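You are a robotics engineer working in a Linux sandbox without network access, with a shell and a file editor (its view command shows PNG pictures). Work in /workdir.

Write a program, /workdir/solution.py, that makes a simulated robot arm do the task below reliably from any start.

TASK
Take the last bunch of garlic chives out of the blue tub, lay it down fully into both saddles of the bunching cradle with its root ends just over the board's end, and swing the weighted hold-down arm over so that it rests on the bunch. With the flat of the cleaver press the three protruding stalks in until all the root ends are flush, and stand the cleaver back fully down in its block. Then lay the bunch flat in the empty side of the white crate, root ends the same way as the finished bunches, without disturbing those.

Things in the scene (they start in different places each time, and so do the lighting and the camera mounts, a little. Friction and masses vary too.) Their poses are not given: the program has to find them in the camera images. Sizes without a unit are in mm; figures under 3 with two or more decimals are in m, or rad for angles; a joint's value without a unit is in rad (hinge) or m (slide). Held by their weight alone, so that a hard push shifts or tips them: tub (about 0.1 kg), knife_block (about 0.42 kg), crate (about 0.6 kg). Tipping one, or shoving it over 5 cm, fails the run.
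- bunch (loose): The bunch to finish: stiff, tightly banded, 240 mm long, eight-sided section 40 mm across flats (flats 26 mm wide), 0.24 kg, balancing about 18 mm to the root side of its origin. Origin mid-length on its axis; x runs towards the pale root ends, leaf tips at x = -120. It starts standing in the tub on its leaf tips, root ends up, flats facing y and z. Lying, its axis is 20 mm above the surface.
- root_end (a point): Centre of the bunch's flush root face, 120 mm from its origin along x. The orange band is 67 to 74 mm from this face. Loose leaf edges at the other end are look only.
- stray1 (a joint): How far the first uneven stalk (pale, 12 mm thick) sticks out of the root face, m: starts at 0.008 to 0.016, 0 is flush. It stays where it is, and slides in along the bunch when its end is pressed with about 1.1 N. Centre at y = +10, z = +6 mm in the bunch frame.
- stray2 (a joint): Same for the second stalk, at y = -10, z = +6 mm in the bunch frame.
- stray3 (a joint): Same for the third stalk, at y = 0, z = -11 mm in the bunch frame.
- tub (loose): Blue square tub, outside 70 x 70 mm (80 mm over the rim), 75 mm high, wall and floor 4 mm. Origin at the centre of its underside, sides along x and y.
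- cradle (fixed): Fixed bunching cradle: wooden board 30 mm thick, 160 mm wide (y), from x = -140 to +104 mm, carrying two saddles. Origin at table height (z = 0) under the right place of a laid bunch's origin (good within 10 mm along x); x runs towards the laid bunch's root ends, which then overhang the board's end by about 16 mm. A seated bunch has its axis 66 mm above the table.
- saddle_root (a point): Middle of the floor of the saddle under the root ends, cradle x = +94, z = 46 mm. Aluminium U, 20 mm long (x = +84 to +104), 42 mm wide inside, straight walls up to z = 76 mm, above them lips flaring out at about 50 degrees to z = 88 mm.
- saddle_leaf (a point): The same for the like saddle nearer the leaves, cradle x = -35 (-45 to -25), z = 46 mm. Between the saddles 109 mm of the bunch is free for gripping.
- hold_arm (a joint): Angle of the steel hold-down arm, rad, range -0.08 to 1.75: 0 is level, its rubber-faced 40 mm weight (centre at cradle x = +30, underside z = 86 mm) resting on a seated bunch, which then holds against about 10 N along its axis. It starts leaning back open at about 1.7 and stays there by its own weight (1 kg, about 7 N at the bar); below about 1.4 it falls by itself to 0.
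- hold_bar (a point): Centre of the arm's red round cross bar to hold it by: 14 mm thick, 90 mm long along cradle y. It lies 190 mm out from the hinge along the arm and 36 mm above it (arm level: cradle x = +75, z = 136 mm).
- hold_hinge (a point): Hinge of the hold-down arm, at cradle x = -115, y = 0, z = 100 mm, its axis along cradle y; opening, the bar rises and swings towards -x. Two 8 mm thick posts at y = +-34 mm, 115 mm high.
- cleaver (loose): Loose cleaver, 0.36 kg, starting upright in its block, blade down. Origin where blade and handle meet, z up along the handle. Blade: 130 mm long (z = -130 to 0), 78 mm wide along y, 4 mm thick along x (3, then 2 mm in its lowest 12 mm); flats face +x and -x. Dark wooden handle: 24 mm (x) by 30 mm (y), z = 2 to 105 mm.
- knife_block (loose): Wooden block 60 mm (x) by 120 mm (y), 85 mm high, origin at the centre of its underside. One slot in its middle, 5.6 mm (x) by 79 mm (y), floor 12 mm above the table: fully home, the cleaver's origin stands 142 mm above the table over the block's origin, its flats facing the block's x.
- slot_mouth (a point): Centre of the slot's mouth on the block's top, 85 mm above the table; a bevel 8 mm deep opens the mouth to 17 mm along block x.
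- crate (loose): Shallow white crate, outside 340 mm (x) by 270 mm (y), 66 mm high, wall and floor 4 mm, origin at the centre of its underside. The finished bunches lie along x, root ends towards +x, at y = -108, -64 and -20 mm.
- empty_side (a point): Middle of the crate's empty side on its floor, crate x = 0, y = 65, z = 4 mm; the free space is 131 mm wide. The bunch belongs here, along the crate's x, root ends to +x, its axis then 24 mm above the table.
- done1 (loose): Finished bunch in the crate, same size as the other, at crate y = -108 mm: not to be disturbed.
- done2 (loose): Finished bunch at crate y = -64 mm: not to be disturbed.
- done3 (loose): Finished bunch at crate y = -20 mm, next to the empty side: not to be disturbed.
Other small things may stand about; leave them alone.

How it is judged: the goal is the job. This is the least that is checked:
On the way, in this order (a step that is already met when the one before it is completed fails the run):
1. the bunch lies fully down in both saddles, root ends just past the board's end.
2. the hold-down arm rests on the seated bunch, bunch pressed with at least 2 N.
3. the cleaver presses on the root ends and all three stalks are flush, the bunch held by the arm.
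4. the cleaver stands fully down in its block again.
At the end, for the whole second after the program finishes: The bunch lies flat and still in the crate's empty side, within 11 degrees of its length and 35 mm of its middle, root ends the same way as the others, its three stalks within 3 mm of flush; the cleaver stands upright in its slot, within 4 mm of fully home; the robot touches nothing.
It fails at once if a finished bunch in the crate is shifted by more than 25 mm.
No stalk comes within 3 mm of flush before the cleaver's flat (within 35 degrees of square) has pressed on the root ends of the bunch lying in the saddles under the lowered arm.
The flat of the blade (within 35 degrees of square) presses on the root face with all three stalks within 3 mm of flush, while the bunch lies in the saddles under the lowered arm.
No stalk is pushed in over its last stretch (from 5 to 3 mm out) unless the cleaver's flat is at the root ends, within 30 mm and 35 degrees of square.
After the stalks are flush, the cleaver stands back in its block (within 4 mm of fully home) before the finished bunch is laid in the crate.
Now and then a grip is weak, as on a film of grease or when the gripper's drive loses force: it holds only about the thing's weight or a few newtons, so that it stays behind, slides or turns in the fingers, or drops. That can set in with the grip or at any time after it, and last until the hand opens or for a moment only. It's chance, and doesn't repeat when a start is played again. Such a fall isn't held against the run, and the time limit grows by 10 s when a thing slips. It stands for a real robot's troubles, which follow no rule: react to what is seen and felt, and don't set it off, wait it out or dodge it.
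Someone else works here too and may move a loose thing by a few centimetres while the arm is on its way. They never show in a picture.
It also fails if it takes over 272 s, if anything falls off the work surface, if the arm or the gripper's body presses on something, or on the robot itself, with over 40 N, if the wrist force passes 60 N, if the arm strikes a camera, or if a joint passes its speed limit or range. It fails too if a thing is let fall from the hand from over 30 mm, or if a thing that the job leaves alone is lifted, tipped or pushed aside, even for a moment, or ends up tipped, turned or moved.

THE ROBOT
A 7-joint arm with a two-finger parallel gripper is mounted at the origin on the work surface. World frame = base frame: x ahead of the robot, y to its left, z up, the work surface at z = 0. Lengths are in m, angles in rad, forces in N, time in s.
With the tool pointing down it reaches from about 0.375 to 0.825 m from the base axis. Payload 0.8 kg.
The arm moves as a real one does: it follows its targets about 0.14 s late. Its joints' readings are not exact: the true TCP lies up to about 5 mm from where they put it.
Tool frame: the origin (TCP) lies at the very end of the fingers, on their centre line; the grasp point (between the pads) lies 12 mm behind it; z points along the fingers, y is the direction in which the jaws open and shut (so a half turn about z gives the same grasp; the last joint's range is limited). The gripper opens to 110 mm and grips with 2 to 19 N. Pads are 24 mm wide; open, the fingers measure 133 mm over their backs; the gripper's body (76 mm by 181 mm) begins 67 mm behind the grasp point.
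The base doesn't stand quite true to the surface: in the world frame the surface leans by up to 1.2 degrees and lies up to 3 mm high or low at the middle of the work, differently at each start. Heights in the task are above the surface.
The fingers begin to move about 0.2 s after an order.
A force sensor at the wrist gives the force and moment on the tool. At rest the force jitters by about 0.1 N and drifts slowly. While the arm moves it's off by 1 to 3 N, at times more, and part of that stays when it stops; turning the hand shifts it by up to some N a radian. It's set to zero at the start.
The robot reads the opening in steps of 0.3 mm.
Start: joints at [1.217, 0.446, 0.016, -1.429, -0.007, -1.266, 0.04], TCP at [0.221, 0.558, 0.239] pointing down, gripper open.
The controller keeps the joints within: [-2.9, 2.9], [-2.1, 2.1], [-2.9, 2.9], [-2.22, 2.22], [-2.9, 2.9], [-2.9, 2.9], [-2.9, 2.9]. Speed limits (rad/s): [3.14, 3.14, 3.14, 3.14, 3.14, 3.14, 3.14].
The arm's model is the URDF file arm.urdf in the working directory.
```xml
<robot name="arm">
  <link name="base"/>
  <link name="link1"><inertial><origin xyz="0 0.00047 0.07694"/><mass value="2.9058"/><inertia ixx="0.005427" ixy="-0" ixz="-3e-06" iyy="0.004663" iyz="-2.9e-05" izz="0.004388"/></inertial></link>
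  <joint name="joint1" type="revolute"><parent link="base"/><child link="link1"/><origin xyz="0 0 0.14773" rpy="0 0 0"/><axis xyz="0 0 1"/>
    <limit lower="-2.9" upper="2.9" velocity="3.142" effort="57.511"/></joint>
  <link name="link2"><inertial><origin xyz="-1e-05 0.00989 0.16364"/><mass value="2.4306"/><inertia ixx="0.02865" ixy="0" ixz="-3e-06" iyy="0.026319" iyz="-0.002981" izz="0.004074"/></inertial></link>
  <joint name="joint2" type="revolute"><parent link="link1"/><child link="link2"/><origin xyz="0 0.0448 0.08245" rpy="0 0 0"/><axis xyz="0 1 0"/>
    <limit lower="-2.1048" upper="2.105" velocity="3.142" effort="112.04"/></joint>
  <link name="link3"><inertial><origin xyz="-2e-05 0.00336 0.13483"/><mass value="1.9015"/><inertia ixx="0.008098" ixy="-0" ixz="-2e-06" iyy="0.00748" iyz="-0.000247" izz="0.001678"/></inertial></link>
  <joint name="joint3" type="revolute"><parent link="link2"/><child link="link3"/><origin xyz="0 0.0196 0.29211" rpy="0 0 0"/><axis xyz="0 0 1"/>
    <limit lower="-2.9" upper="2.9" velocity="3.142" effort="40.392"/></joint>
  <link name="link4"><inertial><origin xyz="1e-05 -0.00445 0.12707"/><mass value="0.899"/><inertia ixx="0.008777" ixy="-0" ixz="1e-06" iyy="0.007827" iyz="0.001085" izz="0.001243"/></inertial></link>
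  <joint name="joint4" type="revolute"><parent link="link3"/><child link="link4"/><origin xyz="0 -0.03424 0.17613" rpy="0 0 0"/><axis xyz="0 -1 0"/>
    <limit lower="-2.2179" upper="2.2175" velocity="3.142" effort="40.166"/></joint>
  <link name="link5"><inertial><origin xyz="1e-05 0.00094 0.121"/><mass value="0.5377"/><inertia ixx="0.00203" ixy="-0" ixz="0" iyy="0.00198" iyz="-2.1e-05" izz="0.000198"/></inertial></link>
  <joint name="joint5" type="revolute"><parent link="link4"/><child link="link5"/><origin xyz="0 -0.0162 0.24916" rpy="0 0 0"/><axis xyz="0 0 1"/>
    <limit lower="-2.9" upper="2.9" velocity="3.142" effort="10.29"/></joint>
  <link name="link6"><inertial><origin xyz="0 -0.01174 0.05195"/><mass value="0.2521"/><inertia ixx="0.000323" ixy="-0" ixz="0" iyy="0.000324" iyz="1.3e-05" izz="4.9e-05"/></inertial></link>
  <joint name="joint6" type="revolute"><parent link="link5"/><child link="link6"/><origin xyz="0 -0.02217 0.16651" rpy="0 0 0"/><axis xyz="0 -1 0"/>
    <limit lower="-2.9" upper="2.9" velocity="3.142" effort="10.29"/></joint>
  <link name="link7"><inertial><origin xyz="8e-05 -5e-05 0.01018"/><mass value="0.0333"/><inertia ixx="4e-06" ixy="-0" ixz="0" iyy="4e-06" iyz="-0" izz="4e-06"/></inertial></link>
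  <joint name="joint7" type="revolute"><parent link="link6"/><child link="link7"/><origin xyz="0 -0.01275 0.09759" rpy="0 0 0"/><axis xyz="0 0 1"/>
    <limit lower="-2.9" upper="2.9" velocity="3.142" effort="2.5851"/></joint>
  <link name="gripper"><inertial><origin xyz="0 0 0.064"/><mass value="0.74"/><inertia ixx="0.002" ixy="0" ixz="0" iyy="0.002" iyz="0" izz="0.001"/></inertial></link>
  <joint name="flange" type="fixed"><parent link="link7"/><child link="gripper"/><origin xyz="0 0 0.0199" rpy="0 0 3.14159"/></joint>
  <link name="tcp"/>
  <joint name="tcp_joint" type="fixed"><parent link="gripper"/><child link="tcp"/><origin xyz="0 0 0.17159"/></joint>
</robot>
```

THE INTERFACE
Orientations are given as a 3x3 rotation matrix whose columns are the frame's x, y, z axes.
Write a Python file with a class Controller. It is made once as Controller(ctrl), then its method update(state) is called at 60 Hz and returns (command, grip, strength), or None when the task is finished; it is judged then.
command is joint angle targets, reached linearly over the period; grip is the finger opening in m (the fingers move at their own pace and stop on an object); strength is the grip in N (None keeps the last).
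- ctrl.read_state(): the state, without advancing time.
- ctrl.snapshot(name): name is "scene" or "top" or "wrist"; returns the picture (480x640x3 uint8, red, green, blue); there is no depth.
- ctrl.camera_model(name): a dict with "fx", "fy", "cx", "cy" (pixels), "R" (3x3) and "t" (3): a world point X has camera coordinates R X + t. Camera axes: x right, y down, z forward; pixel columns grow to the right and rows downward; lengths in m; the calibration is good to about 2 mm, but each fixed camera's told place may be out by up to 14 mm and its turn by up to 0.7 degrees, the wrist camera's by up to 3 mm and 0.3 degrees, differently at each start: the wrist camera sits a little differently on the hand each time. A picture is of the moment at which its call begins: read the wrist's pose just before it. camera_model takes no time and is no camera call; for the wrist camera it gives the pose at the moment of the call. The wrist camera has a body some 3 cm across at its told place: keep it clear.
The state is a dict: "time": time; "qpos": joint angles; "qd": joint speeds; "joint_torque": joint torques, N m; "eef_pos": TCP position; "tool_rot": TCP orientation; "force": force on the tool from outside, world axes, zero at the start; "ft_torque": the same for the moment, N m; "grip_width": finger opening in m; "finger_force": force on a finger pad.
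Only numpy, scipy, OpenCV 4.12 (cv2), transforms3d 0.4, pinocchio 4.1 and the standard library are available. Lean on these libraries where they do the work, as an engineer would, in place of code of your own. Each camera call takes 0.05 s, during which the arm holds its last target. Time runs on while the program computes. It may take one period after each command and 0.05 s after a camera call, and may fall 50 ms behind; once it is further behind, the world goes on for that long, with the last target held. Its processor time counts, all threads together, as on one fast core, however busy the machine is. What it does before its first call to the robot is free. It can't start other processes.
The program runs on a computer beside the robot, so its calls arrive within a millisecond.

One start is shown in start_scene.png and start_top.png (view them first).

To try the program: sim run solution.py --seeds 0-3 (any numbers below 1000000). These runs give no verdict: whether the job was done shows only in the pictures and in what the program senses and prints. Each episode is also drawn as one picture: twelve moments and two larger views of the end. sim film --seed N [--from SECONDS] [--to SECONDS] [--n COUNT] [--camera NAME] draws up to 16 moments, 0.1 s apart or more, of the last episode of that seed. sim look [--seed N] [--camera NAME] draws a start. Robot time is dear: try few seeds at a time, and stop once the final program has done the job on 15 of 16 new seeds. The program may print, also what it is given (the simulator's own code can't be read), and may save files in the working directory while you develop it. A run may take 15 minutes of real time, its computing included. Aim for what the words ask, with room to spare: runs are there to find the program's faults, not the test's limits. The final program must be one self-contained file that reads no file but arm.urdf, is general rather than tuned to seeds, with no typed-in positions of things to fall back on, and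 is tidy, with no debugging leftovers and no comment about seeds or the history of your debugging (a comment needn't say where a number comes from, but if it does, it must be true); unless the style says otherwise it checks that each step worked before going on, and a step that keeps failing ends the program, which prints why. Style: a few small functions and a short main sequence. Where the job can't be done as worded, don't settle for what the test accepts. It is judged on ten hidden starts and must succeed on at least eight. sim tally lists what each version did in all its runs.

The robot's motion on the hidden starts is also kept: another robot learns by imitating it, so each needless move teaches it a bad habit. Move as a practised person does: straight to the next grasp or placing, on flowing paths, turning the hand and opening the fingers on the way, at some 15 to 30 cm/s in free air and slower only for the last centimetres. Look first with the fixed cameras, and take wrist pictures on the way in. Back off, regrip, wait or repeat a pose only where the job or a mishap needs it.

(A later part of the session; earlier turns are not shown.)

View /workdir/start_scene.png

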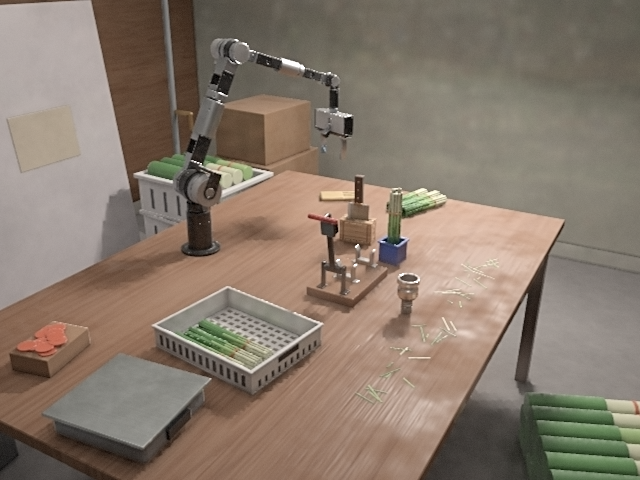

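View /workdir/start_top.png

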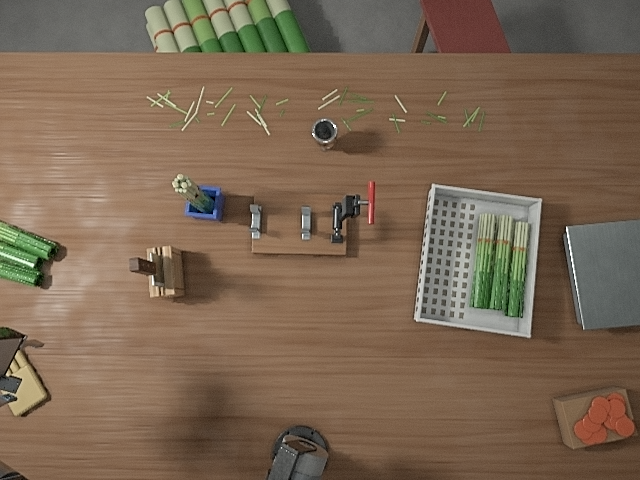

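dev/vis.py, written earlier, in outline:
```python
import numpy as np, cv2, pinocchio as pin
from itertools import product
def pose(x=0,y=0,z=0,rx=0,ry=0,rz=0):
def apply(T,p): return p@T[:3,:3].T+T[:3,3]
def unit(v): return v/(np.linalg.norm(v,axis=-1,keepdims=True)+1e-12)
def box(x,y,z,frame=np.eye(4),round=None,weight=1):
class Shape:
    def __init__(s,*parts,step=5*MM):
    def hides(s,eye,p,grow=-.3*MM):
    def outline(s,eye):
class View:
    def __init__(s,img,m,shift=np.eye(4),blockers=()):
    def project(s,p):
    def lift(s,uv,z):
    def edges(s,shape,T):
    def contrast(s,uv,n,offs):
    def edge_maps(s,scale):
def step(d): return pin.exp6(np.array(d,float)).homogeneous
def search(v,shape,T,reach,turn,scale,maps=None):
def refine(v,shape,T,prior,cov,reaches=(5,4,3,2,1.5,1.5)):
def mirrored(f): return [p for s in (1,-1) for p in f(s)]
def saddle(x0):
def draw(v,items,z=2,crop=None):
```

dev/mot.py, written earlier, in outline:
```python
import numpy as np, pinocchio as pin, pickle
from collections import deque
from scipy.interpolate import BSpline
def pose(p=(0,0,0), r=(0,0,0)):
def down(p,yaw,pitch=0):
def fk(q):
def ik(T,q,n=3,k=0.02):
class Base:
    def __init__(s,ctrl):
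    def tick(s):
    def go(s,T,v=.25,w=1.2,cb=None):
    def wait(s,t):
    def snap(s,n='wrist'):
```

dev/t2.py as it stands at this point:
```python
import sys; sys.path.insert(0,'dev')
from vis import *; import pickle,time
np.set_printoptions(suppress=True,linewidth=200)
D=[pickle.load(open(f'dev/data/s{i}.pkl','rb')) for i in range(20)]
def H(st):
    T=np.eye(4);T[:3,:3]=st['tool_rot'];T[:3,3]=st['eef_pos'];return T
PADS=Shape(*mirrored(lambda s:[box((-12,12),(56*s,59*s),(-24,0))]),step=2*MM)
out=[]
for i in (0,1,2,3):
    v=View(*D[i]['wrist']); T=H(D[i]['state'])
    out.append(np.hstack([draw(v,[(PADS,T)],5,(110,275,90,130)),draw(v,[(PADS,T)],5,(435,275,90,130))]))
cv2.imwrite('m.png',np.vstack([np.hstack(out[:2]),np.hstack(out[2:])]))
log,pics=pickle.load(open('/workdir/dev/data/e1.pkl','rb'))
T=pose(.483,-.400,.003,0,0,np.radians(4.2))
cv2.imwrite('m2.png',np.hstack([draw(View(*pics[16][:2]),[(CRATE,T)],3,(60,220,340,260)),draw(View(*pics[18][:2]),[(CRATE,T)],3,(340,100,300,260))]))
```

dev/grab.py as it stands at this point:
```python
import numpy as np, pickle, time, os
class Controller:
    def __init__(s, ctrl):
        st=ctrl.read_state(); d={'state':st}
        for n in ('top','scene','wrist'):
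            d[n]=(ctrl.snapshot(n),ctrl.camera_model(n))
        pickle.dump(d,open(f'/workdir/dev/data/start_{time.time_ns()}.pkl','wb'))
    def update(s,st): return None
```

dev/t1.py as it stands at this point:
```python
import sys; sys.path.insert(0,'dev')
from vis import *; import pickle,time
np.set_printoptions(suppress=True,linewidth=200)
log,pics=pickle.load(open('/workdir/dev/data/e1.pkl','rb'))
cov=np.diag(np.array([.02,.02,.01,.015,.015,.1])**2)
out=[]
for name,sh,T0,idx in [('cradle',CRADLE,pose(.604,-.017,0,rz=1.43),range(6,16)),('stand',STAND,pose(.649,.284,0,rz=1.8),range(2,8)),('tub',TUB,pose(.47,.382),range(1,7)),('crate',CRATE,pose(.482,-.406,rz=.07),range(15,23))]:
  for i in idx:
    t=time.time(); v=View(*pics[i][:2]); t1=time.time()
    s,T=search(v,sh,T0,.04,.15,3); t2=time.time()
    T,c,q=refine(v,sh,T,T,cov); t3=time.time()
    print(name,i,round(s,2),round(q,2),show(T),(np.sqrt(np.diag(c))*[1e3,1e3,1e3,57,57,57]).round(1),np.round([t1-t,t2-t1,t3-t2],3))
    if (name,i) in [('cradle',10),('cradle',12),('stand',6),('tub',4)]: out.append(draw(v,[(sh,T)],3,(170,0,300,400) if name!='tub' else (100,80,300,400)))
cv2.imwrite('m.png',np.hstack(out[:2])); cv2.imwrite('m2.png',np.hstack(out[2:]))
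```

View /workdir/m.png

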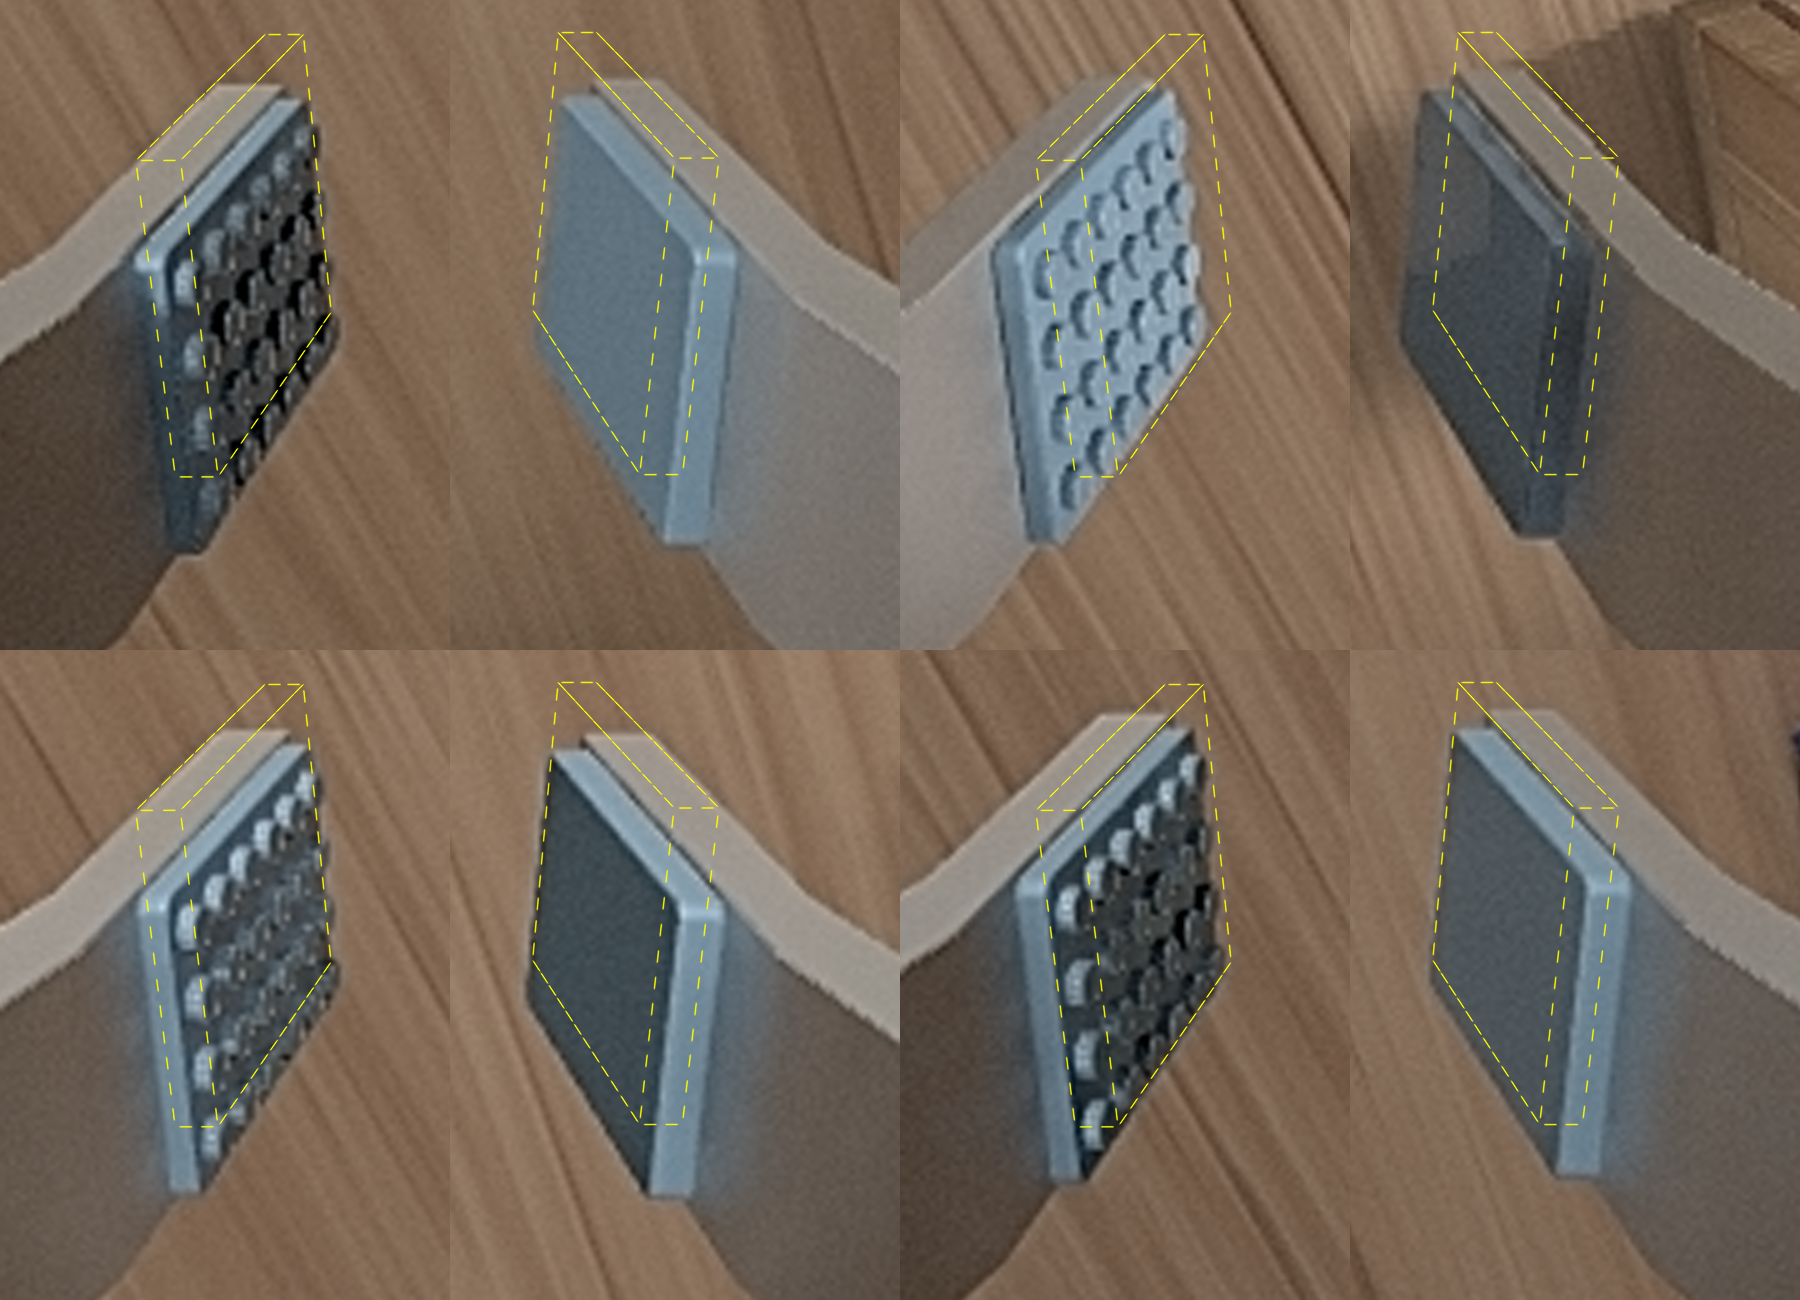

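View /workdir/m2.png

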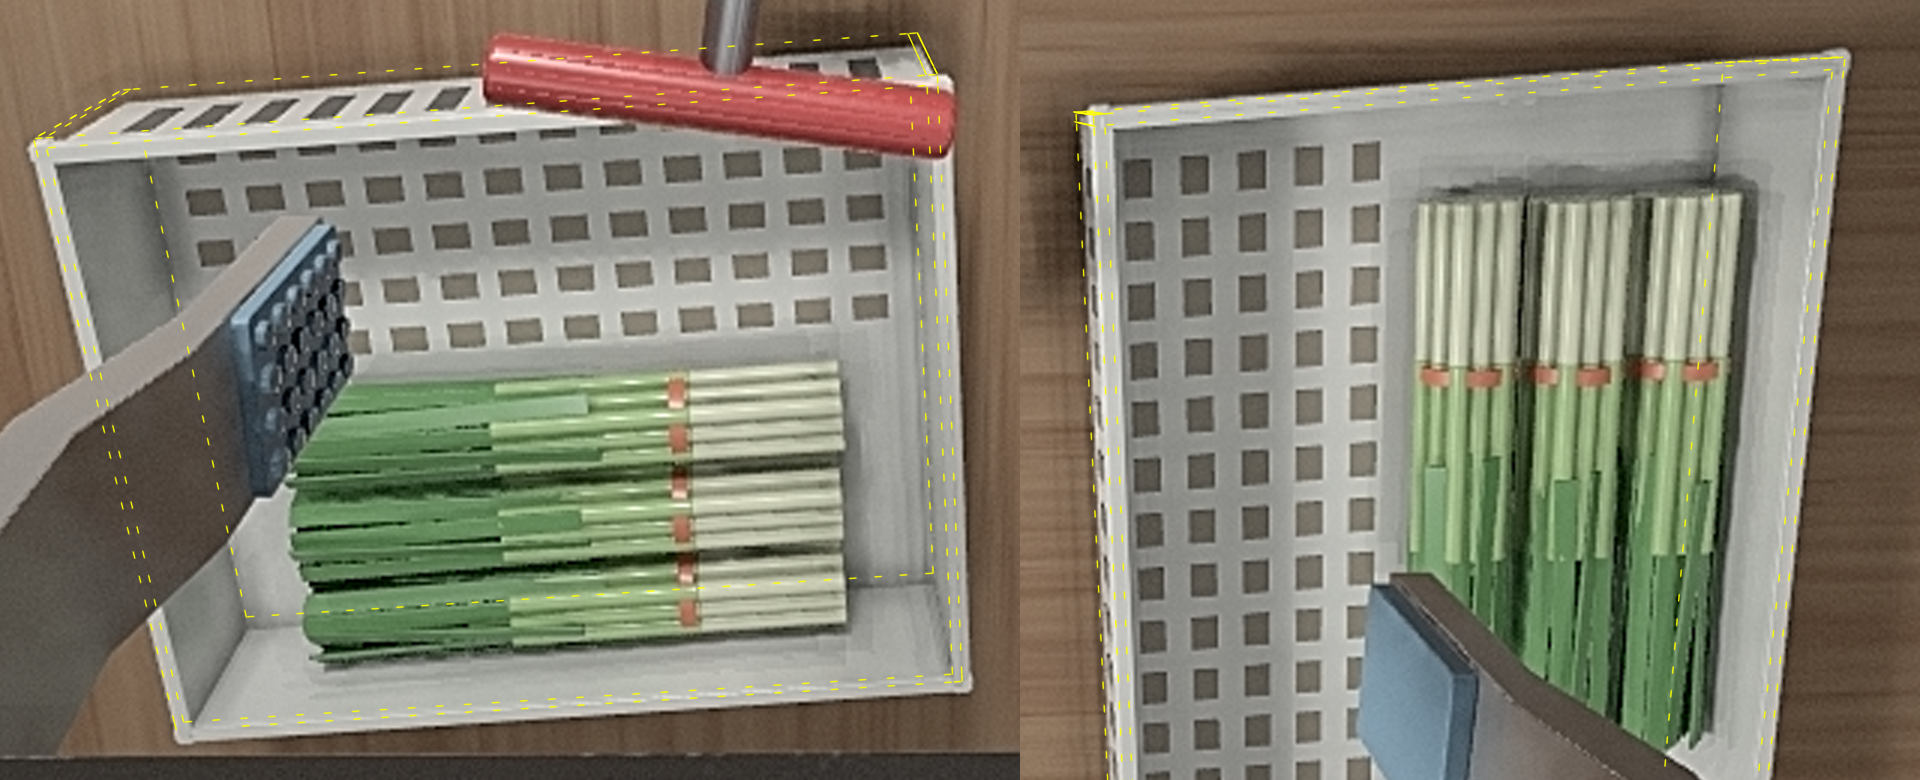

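```bash
cd /workdir; cat > dev/t3.py <<'E'
import sys; sys.path.insert(0,'dev')
from vis import *; import pickle,time
np.set_printoptions(suppress=True,linewidth=200,precision=2)
D=[pickle.load(open(f'dev/data/s{i}.pkl','rb')) for i in range(20)]
def H(st):
    T=np.eye(4);T[:3,:3]=st['tool_rot'];T[:3,3]=st['eef_pos'];return T
def score(v,sh,T):
    p,n,w=v.edges(sh,T); c=v.contrast(v.project(apply(T,p)),n,np.array([0.]))[:,0]
    return (w*c/(c+.25)).sum()/w.sum()
def mk(a): return Shape(box((a[0],a[1]),(a[2],a[3]),(a[4],a[5])),box((a[0],a[1]),(-a[6],-a[3]),(a[4],a[5])),step=2*MM)
a=np.array([-12,8,55,58,-27,0,56.])
a=np.array([-11,9,55,58,-27,0,56.])
V=[View(*d['wrist']) for d in D]; Ts=[H(d['state']) for d in D]; Fs=list(Ts)
cov=np.diag(np.array([.003]*3+[1e-4]*3)**2)
for it in range(8):
    sh=mk(a); Fs=[refine(v,sh,F,T,cov,(6,5,4,3,2,1.5))[0] for v,T,F in zip(V,Ts,Fs)]
    off=np.array([(inv(T)@F)[:3,3] for T,F in zip(Ts,Fs)])*1000
    print(a,off.mean(0),off.std(0),np.mean([score(v,sh,F) for v,F in zip(V,Fs)]))
    for k in range(len(a)):
        c=[a+np.eye(len(a))[k]*d for d in (-1.5,-.8,-.3,0,.3,.8,1.5)]
        a=max(c,key=lambda b:(lambda sh:sum(score(v,sh,F) for v,F in zip(V,Fs)))(mk(b)))
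print(off)
out=[np.hstack([draw(V[i],[(sh,Fs[i])],5,(110,275,90,130)),draw(V[i],[(sh,Fs[i])],5,(435,275,90,130))]) for i in range(4)]
cv2.imwrite('m.png',np.vstack([np.hstack(out[:2]),np.hstack(out[2:])]))
E
OMP_NUM_THREADS=1 python3 dev/t3.py
```

View /workdir/m.png

```text
[-11.   9.  55.  58. -27.   0.  56.] [-0.62  0.07 -1.22] [0.91 0.63 1.53] 0.4419924769564088
[-12.5   9.   55.   58.  -27.    0.   57.5] [-0.66  0.1  -1.5 ] [1.44 0.87 1.97] 0.48978343494730997
[-12.8   9.   55.   58.  -27.    0.3  57.8] [-0.67  0.19 -1.34] [1.46 0.89 1.96] 0.5034848953115183
[-13.1   9.   55.   58.  -27.    0.3  58.1] [-0.7   0.25 -1.2 ] [1.45 0.92 1.93] 0.5135465771750435
[-13.1   9.   55.   58.  -27.    0.   58.1] [-0.7   0.23 -1.16] [1.45 0.92 1.93] 0.5134563658714458
[-13.1   9.   55.   58.  -27.    0.   58.1] [-0.7   0.23 -1.16] [1.45 0.92 1.93] 0.5134537468415912
[-13.1   9.   55.   58.  -27.    0.   58.1] [-0.7   0.23 -1.16] [1.45 0.92 1.94] 0.513448524993271
[-13.1   9.   55.   58.  -27.    0.   58.1] [-0.7   0.23 -1.16] [1.45 0.92 1.93] 0.5135124933865941
[[-2.45  1.68  0.13]
 [-2.12 -1.11  0.68]
 [-3.08  1.1   0.77]
 [-0.64  0.77 -0.85]
 [-0.27  0.76  2.75]
 [ 2.66  0.46 -0.75]
 [ 0.27  0.78 -4.12]
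 [-0.88 -0.13 -0.22]
 [-1.52 -0.42  0.12]
 [ 0.44  0.97 -2.77]
 [-0.92  0.26 -1.37]
 [-3.21  1.63  1.43]
 [ 1.43 -0.51 -3.82]
 [ 0.5   1.24 -3.36]
 [-0.74  0.38 -2.48]
 [-0.58 -1.84 -0.96]
 [-1.02 -0.79 -3.5 ]
 [ 1.12  0.15 -1.32]
 [-1.37  0.18 -4.03]
 [-1.54 -0.94  0.39]]
```

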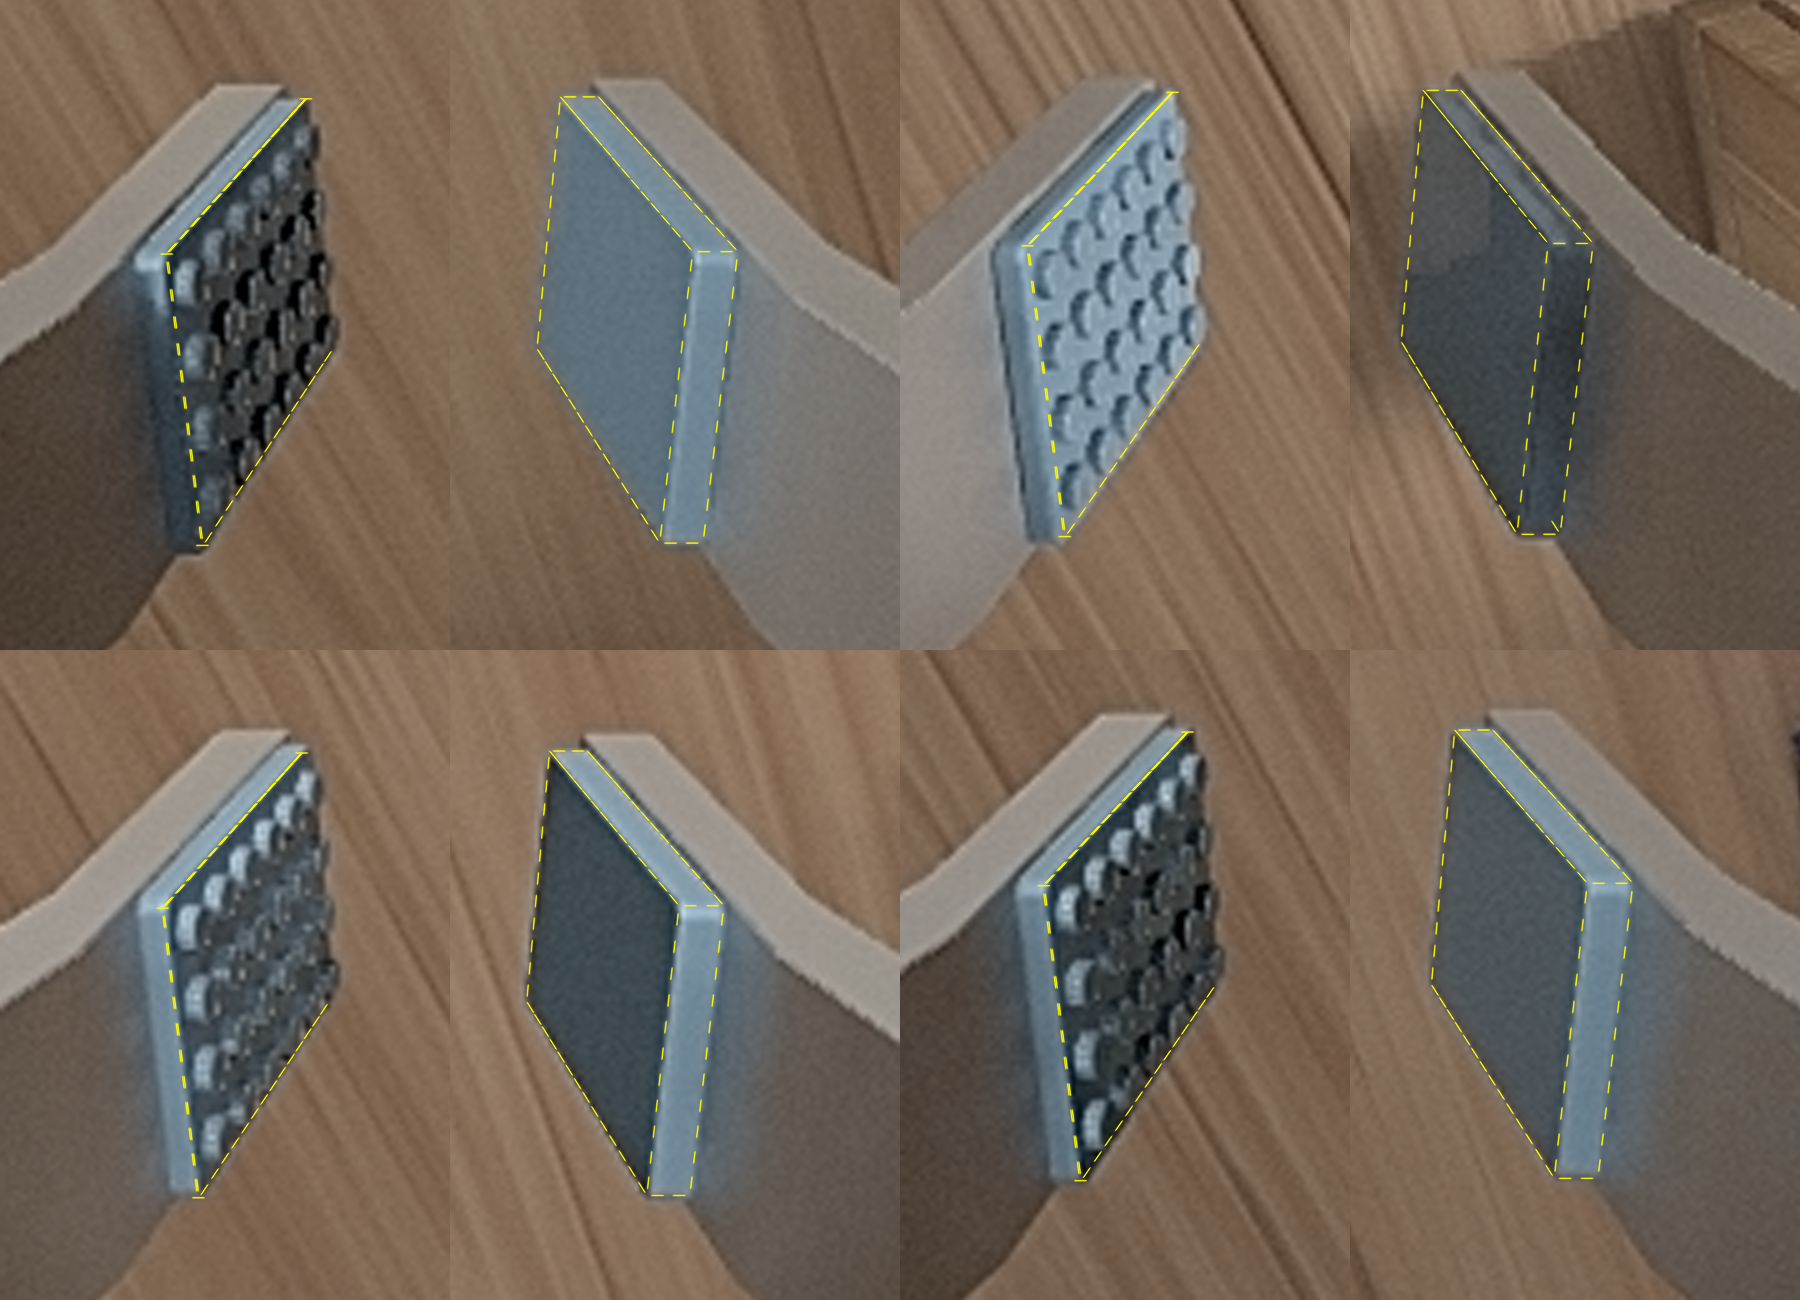

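```bash
cd /workdir; python3 - <<'E'
s=open('dev/t3.py').read()
s=s.replace("def mk(a): return Shape(box((a[0],a[1]),(a[2],a[3]),(a[4],a[5])),box((a[0],a[1]),(-a[6],-a[3]),(a[4],a[5])),step=2*MM)","def mk(a): return Shape(box((-a[0],a[0]),(55,a[1]),(a[2],-.5)),box((-a[0],a[0]),(-56,-a[1]),(a[2],-.5)),step=2*MM)")
s=s.replace("a=np.array([-11,9,55,58,-27,0,56.])","a=np.array([11,58,-27.])").replace("[.003]*3","[.005]*3").replace("(-1.5,-.8,-.3,0,.3,.8,1.5)","(-.6,-.2,0,.2,.6)")
s=s.replace("Fs=list(Ts)","Fs=[T@pose(-.002,0,-.002) for T in Ts]")
open('dev/t3.py','w').write(s)
E
OMP_NUM_THREADS=1 python3 dev/t3.py
```

View /workdir/m.png

```text
[ 11.  58. -27.] [-2.18 -0.14 -2.18] [1.18 0.81 1.32] 0.4882052767997923
[ 11.   58.  -27.2] [-2.15 -0.22 -2.05] [1.26 0.9  1.4 ] 0.49902747895204247
[ 11.   58.  -27.4] [-2.06 -0.29 -2.04] [1.25 1.03 1.33] 0.5068762936022075
[ 11.   58.  -27.6] [-2.07 -0.28 -1.87] [1.25 1.04 1.33] 0.5083941714192357
[ 11.   58.  -27.6] [-2.07 -0.28 -1.88] [1.25 1.04 1.34] 0.5085139416234568
[ 11.   58.  -27.6] [-2.07 -0.28 -1.88] [1.25 1.04 1.34] 0.5084668203675214
[ 11.   58.  -27.6] [-2.07 -0.28 -1.89] [1.25 1.04 1.34] 0.5084227398135175
[ 11.   58.  -27.6] [-2.07 -0.28 -1.88] [1.25 1.04 1.34] 0.5083953744539149
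[[-3.29  0.65 -2.  ]
 [-2.76 -2.25 -1.85]
 [-3.87  0.18 -0.83]
 [-1.53 -0.15 -2.41]
 [-1.13 -0.18  1.19]
 [ 0.54  0.51 -0.15]
 [-1.64  0.74 -3.45]
 [-1.74 -0.98 -2.02]
 [-2.23 -1.28 -1.65]
 [-1.57  0.99 -2.05]
 [-1.83 -0.71 -2.94]
 [-3.95  0.65 -0.37]
 [-0.63 -0.5  -3.3 ]
 [-1.67  1.33 -2.7 ]
 [-2.86  0.46 -1.75]
 [-1.31 -2.81 -2.75]
 [-3.2  -0.71 -2.98]
 [ 0.23 -0.77 -3.06]
 [-3.38  0.2  -3.41]
 [-3.48 -0.99  0.87]]
```

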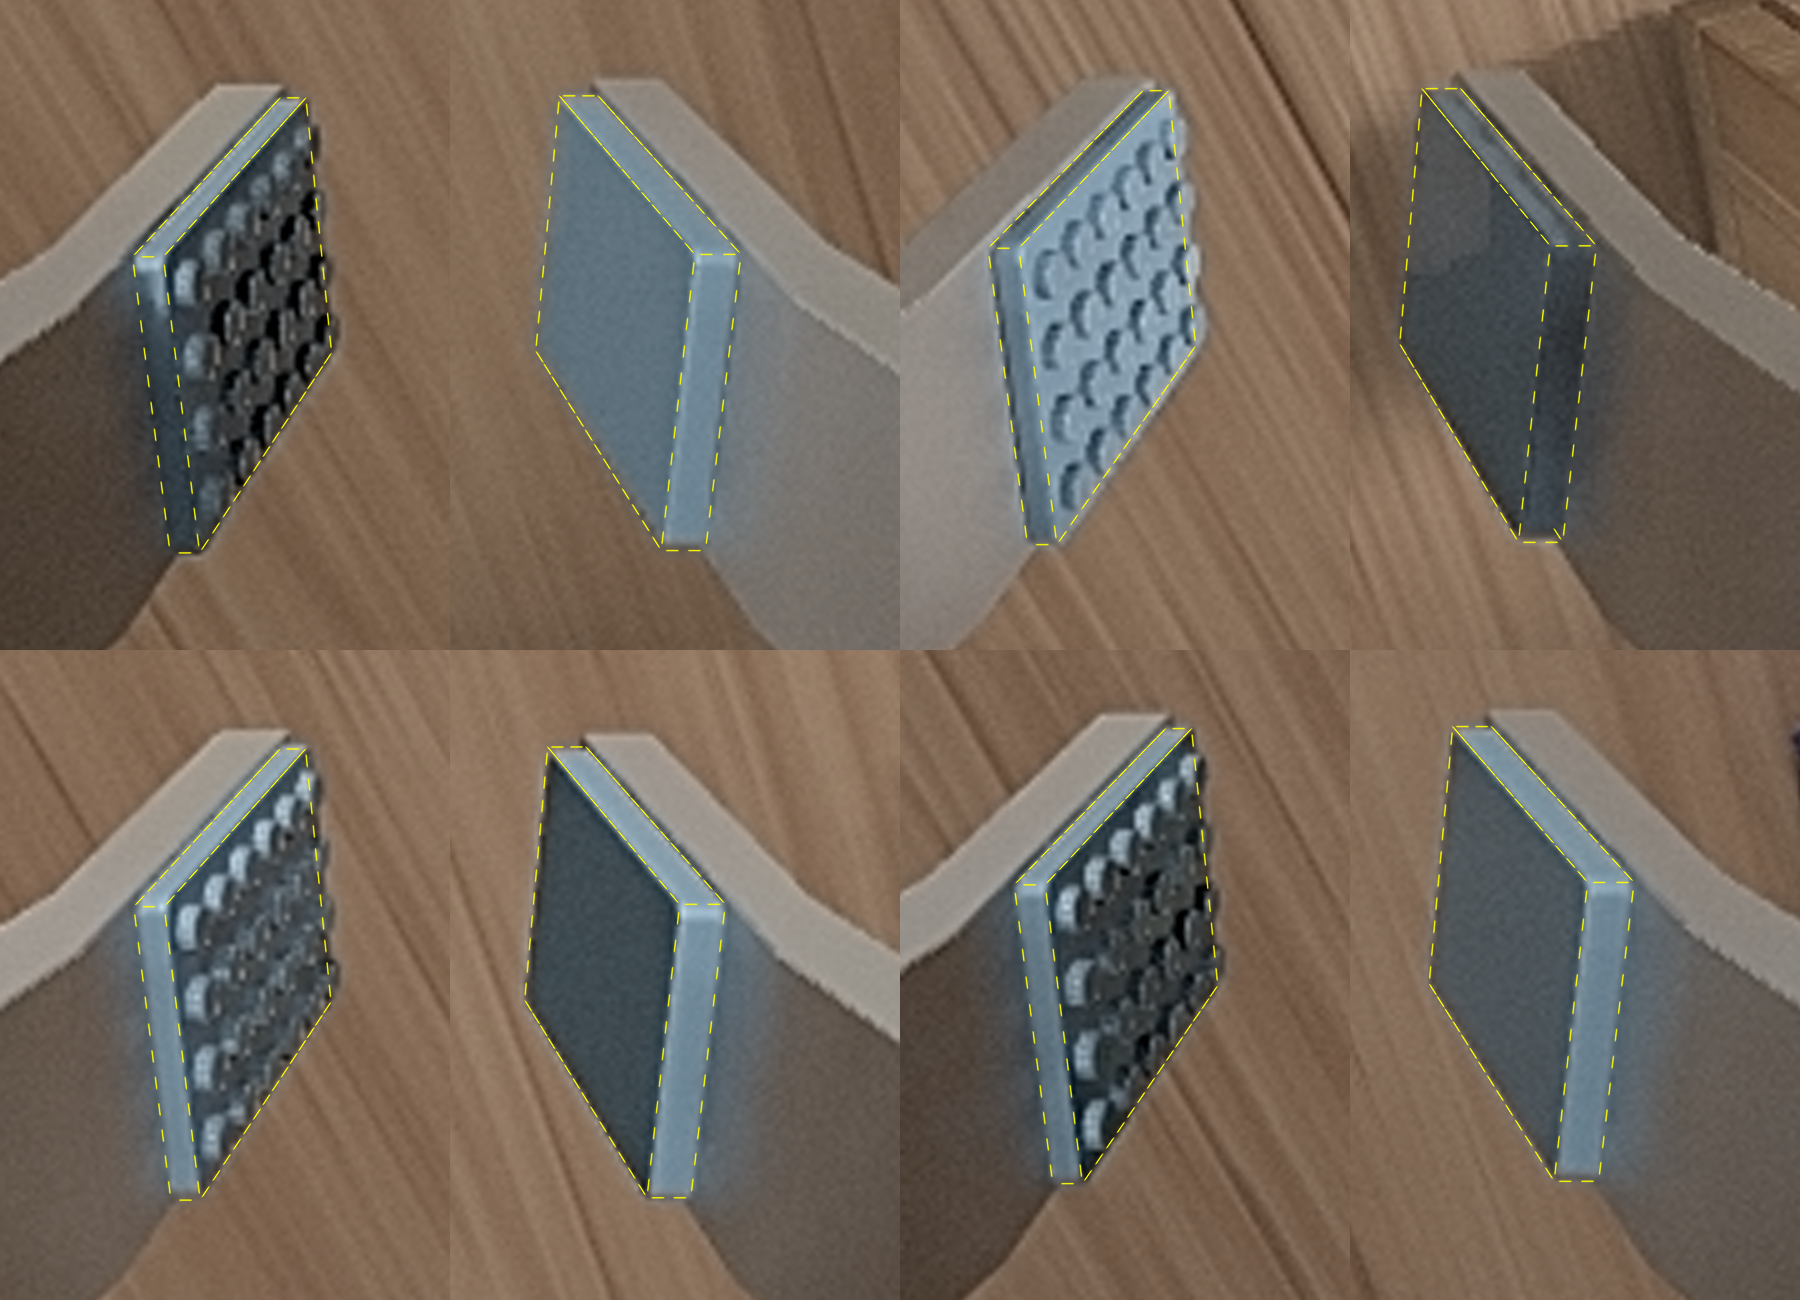

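```bash
cd /workdir; cat > dev/e2.py <<'E'
import sys; sys.path.insert(0,'/workdir/dev')
from mot import *
class Controller(Base):
    def main(s):
        yield from s.go(down((.42,.2,.36),1.2))
        yield from s.go(down((.6,.02,.36),2.4))
        for z,ys in ((.36,(2.4,1.6,.8,0,-.8,-1.6,-2.4)),(.16,(-2.4,-1.6,-.8,0,.8,1.6,2.4))):
          for y in ys:
            yield from s.go(down((.6,.02,z),y),w=1.8)
            yield from s.wait(.7); s.snap()
E
sim run dev/e2.py --seeds 0; cp dev/data/exp.pkl dev/data/e2.pkl
cat > dev/t4.py <<'E'
import sys; sys.path.insert(0,'dev')
from vis import *; import pickle,time
from scipy.optimize import least_squares
np.set_printoptions(suppress=True,linewidth=200,precision=2)
log,pics=pickle.load(open('/workdir/dev/data/e2.pkl','rb'))
def H(st):
    T=np.eye(4);T[:3,:3]=st['tool_rot'];T[:3,3]=st['eef_pos'];return T
def mk(a):
    def saddle(x0):
        X=(x0-10,x0+10)
        return [box(X,(-21,21),(30,46)),box(X,(-a[0],a[0]),(30,a[1]))]+mirrored(lambda s:[box(X,(21*s,a[2]*s),(30,76)),box(X,(0,a[3]*s),(0,a[4]),pose(0,21*MM*s,76*MM,rx=-a[5]/20*s))])
    return Shape(box((-140,104),(-80,80),(0,30),weight=.6),*saddle(94),*saddle(-35),
   *mirrored(lambda s:[box((-115-a[6],-115+a[6]),(30*s,38*s),(30,115)),box((-115-a[7],-115+a[7]),(a[8]*s,a[9]*s),(30,a[10]))]),box((-115-a[11],-115+a[11]),(-25,25),(100-a[11],100+a[11]),round=1))
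a=np.array([41,33,28,6,16.5,14,9,16,28,51,34,11.])
FING=Shape(*mirrored(lambda s:[box((-14,14),(53*s,70*s),(-80,1))]))
log1,p1=pickle.load(open('/workdir/dev/data/e1.pkl','rb'))
pics=pics+p1[8:15:2]
V=[View(p[0],p[1],blockers=[(FING,H(p[2]))]) for p in pics]
T0=pose(.5956,-.0139,.002,0,0,np.radians(82.5)); cov=np.diag(np.array([.01,.01,.01,.015,.015,.03])**2)
def score(v,sh,T):
    p,n,w=v.edges(sh,T); c=v.contrast(v.project(apply(T,p)),n,np.array([0.]))[:,0]
    return (w*c/(c+.25)).sum()/w.sum()
for it in range(3):
    sh=mk(a); Fs=[refine(v,sh,search(v,sh,T0,.01,0,2)[1],T0,cov)[0] for v in V]
    for k in range(len(a)):
        c=[a+np.eye(len(a))[k]*d for d in (-1,-.4,0,.4,1)]
        a=max(c,key=lambda b:(lambda sh:sum(score(v,sh,F) for v,F in zip(V,Fs)))(mk(b)))
    print(a)
obs=[]
for v,F,p_ in list(zip(V,Fs,pics))[:14]:
    print(show(F))
    p,n,w=v.edges(sh,F); uv=v.project(apply(F,p)); offs=np.linspace(-2.5,2.5,21); c=v.contrast(uv,n,offs); k=c.argmax(1); ok=(k>0)&(k<20)&(c.max(1)>.15)
    obs.append((H(p_[2]),v,p[ok],n[ok],(uv+n*offs[k][:,None])[ok]))
def res(x,mask):
    x=x*mask; r=[]
    for Ht,v,p,n,uv in obs:
        E=v.E@Ht@pose(*x[6:9]*MM,*np.radians(x[9:12]))@inv(Ht)
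        q=apply(E@T0@pose(*x[:3]*MM,*np.radians(x[3:6])),p); u=q[:,:2]/q[:,2:]
        u=u*(1+x[12]/100*(u**2).sum(1,keepdims=True))*(1+x[13]/100)
        r.append(((u*v.f+v.c-uv)*n).sum(1))
    return np.r_[np.concatenate(r),x[8]*3,x[11]*30]
for mask in ([1]*6+[0]*8,[1]*9+[0]*5,[1]*12+[0]*2,[1]*13+[0],[1]*14):
    mask=np.array(mask); s=least_squares(res,np.zeros(14),args=(mask,),loss='soft_l1',f_scale=.5); print(round(s.cost),s.x*mask)
E
OMP_NUM_THREADS=1 python3 dev/t4.py
```

```text
seed 0: ran (20.78 s)
  peaks (forces smoothed over 0.04 s; joint_speed as a share of its limit): {'wrist_N': 0.86, 'joint_speed': 0.52}
seed 0 drawn, picture: /workdir/pics/film_24_0.png
1 run
[42.  33.4 28.4  5.  16.1 13.6  8.  15.  28.  50.  34.4 11.4]
[42.4 32.4 28.4  5.  16.1 13.6  8.  15.  28.  49.6 34.  11.4]
[42.4 32.8 28.4  5.  15.7 14.   8.  15.  27.6 49.6 33.6 11.4]
[598.  -13.4   3.3   0.3  -0.5  82.6]
[595.4 -14.1   3.7   0.4  -0.3  82.6]
[592.8 -13.2   2.4   0.5  -0.3  82.6]
[592.2 -10.    4.2   0.5  -0.5  82.5]
[593.5  -7.7   3.1   0.4  -0.6  82.5]
[596.2  -7.3   2.7   0.3  -0.6  82.4]
[598.9  -8.8   3.5   0.1  -0.3  82.5]
[598.6  -8.4   3.9  -0.1  -0.2  82.5]
[596.3  -7.3   3.2  -0.   -0.6  82.5]
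[593.5  -8.3   3.4   0.5  -0.6  82.6]
[592.7 -10.6   3.7   0.7  -0.6  82.6]
[593.9 -13.2   3.    0.5  -0.4  82.6]
[596.5 -13.8   3.4   0.4  -0.4  82.5]
[598.9 -12.6   3.8   0.1  -0.2  82.5]
7231 [3.74 0.8  5.22 0.54 0.1  0.08 0.   0.   0.   0.   0.   0.   0.   0.  ]
1481 [ 3.38  0.28  1.17  0.55 -0.55  0.02 -3.24  0.06 -0.    0.    0.    0.    0.    0.  ]
1281 [ 3.38  0.26  1.19  0.53 -0.54  0.03 -2.96  0.72 -0.01  0.22 -0.09  0.    0.    0.  ]
1280 [ 3.39  0.26  1.02  0.53 -0.54  0.03 -3.    0.72 -0.    0.22 -0.09  0.    0.37  0.  ]
1268 [ 3.38  0.28  2.49  0.55 -0.54  0.03 -2.74  0.71 -0.01  0.22 -0.04  0.    0.03 -0.49]
```

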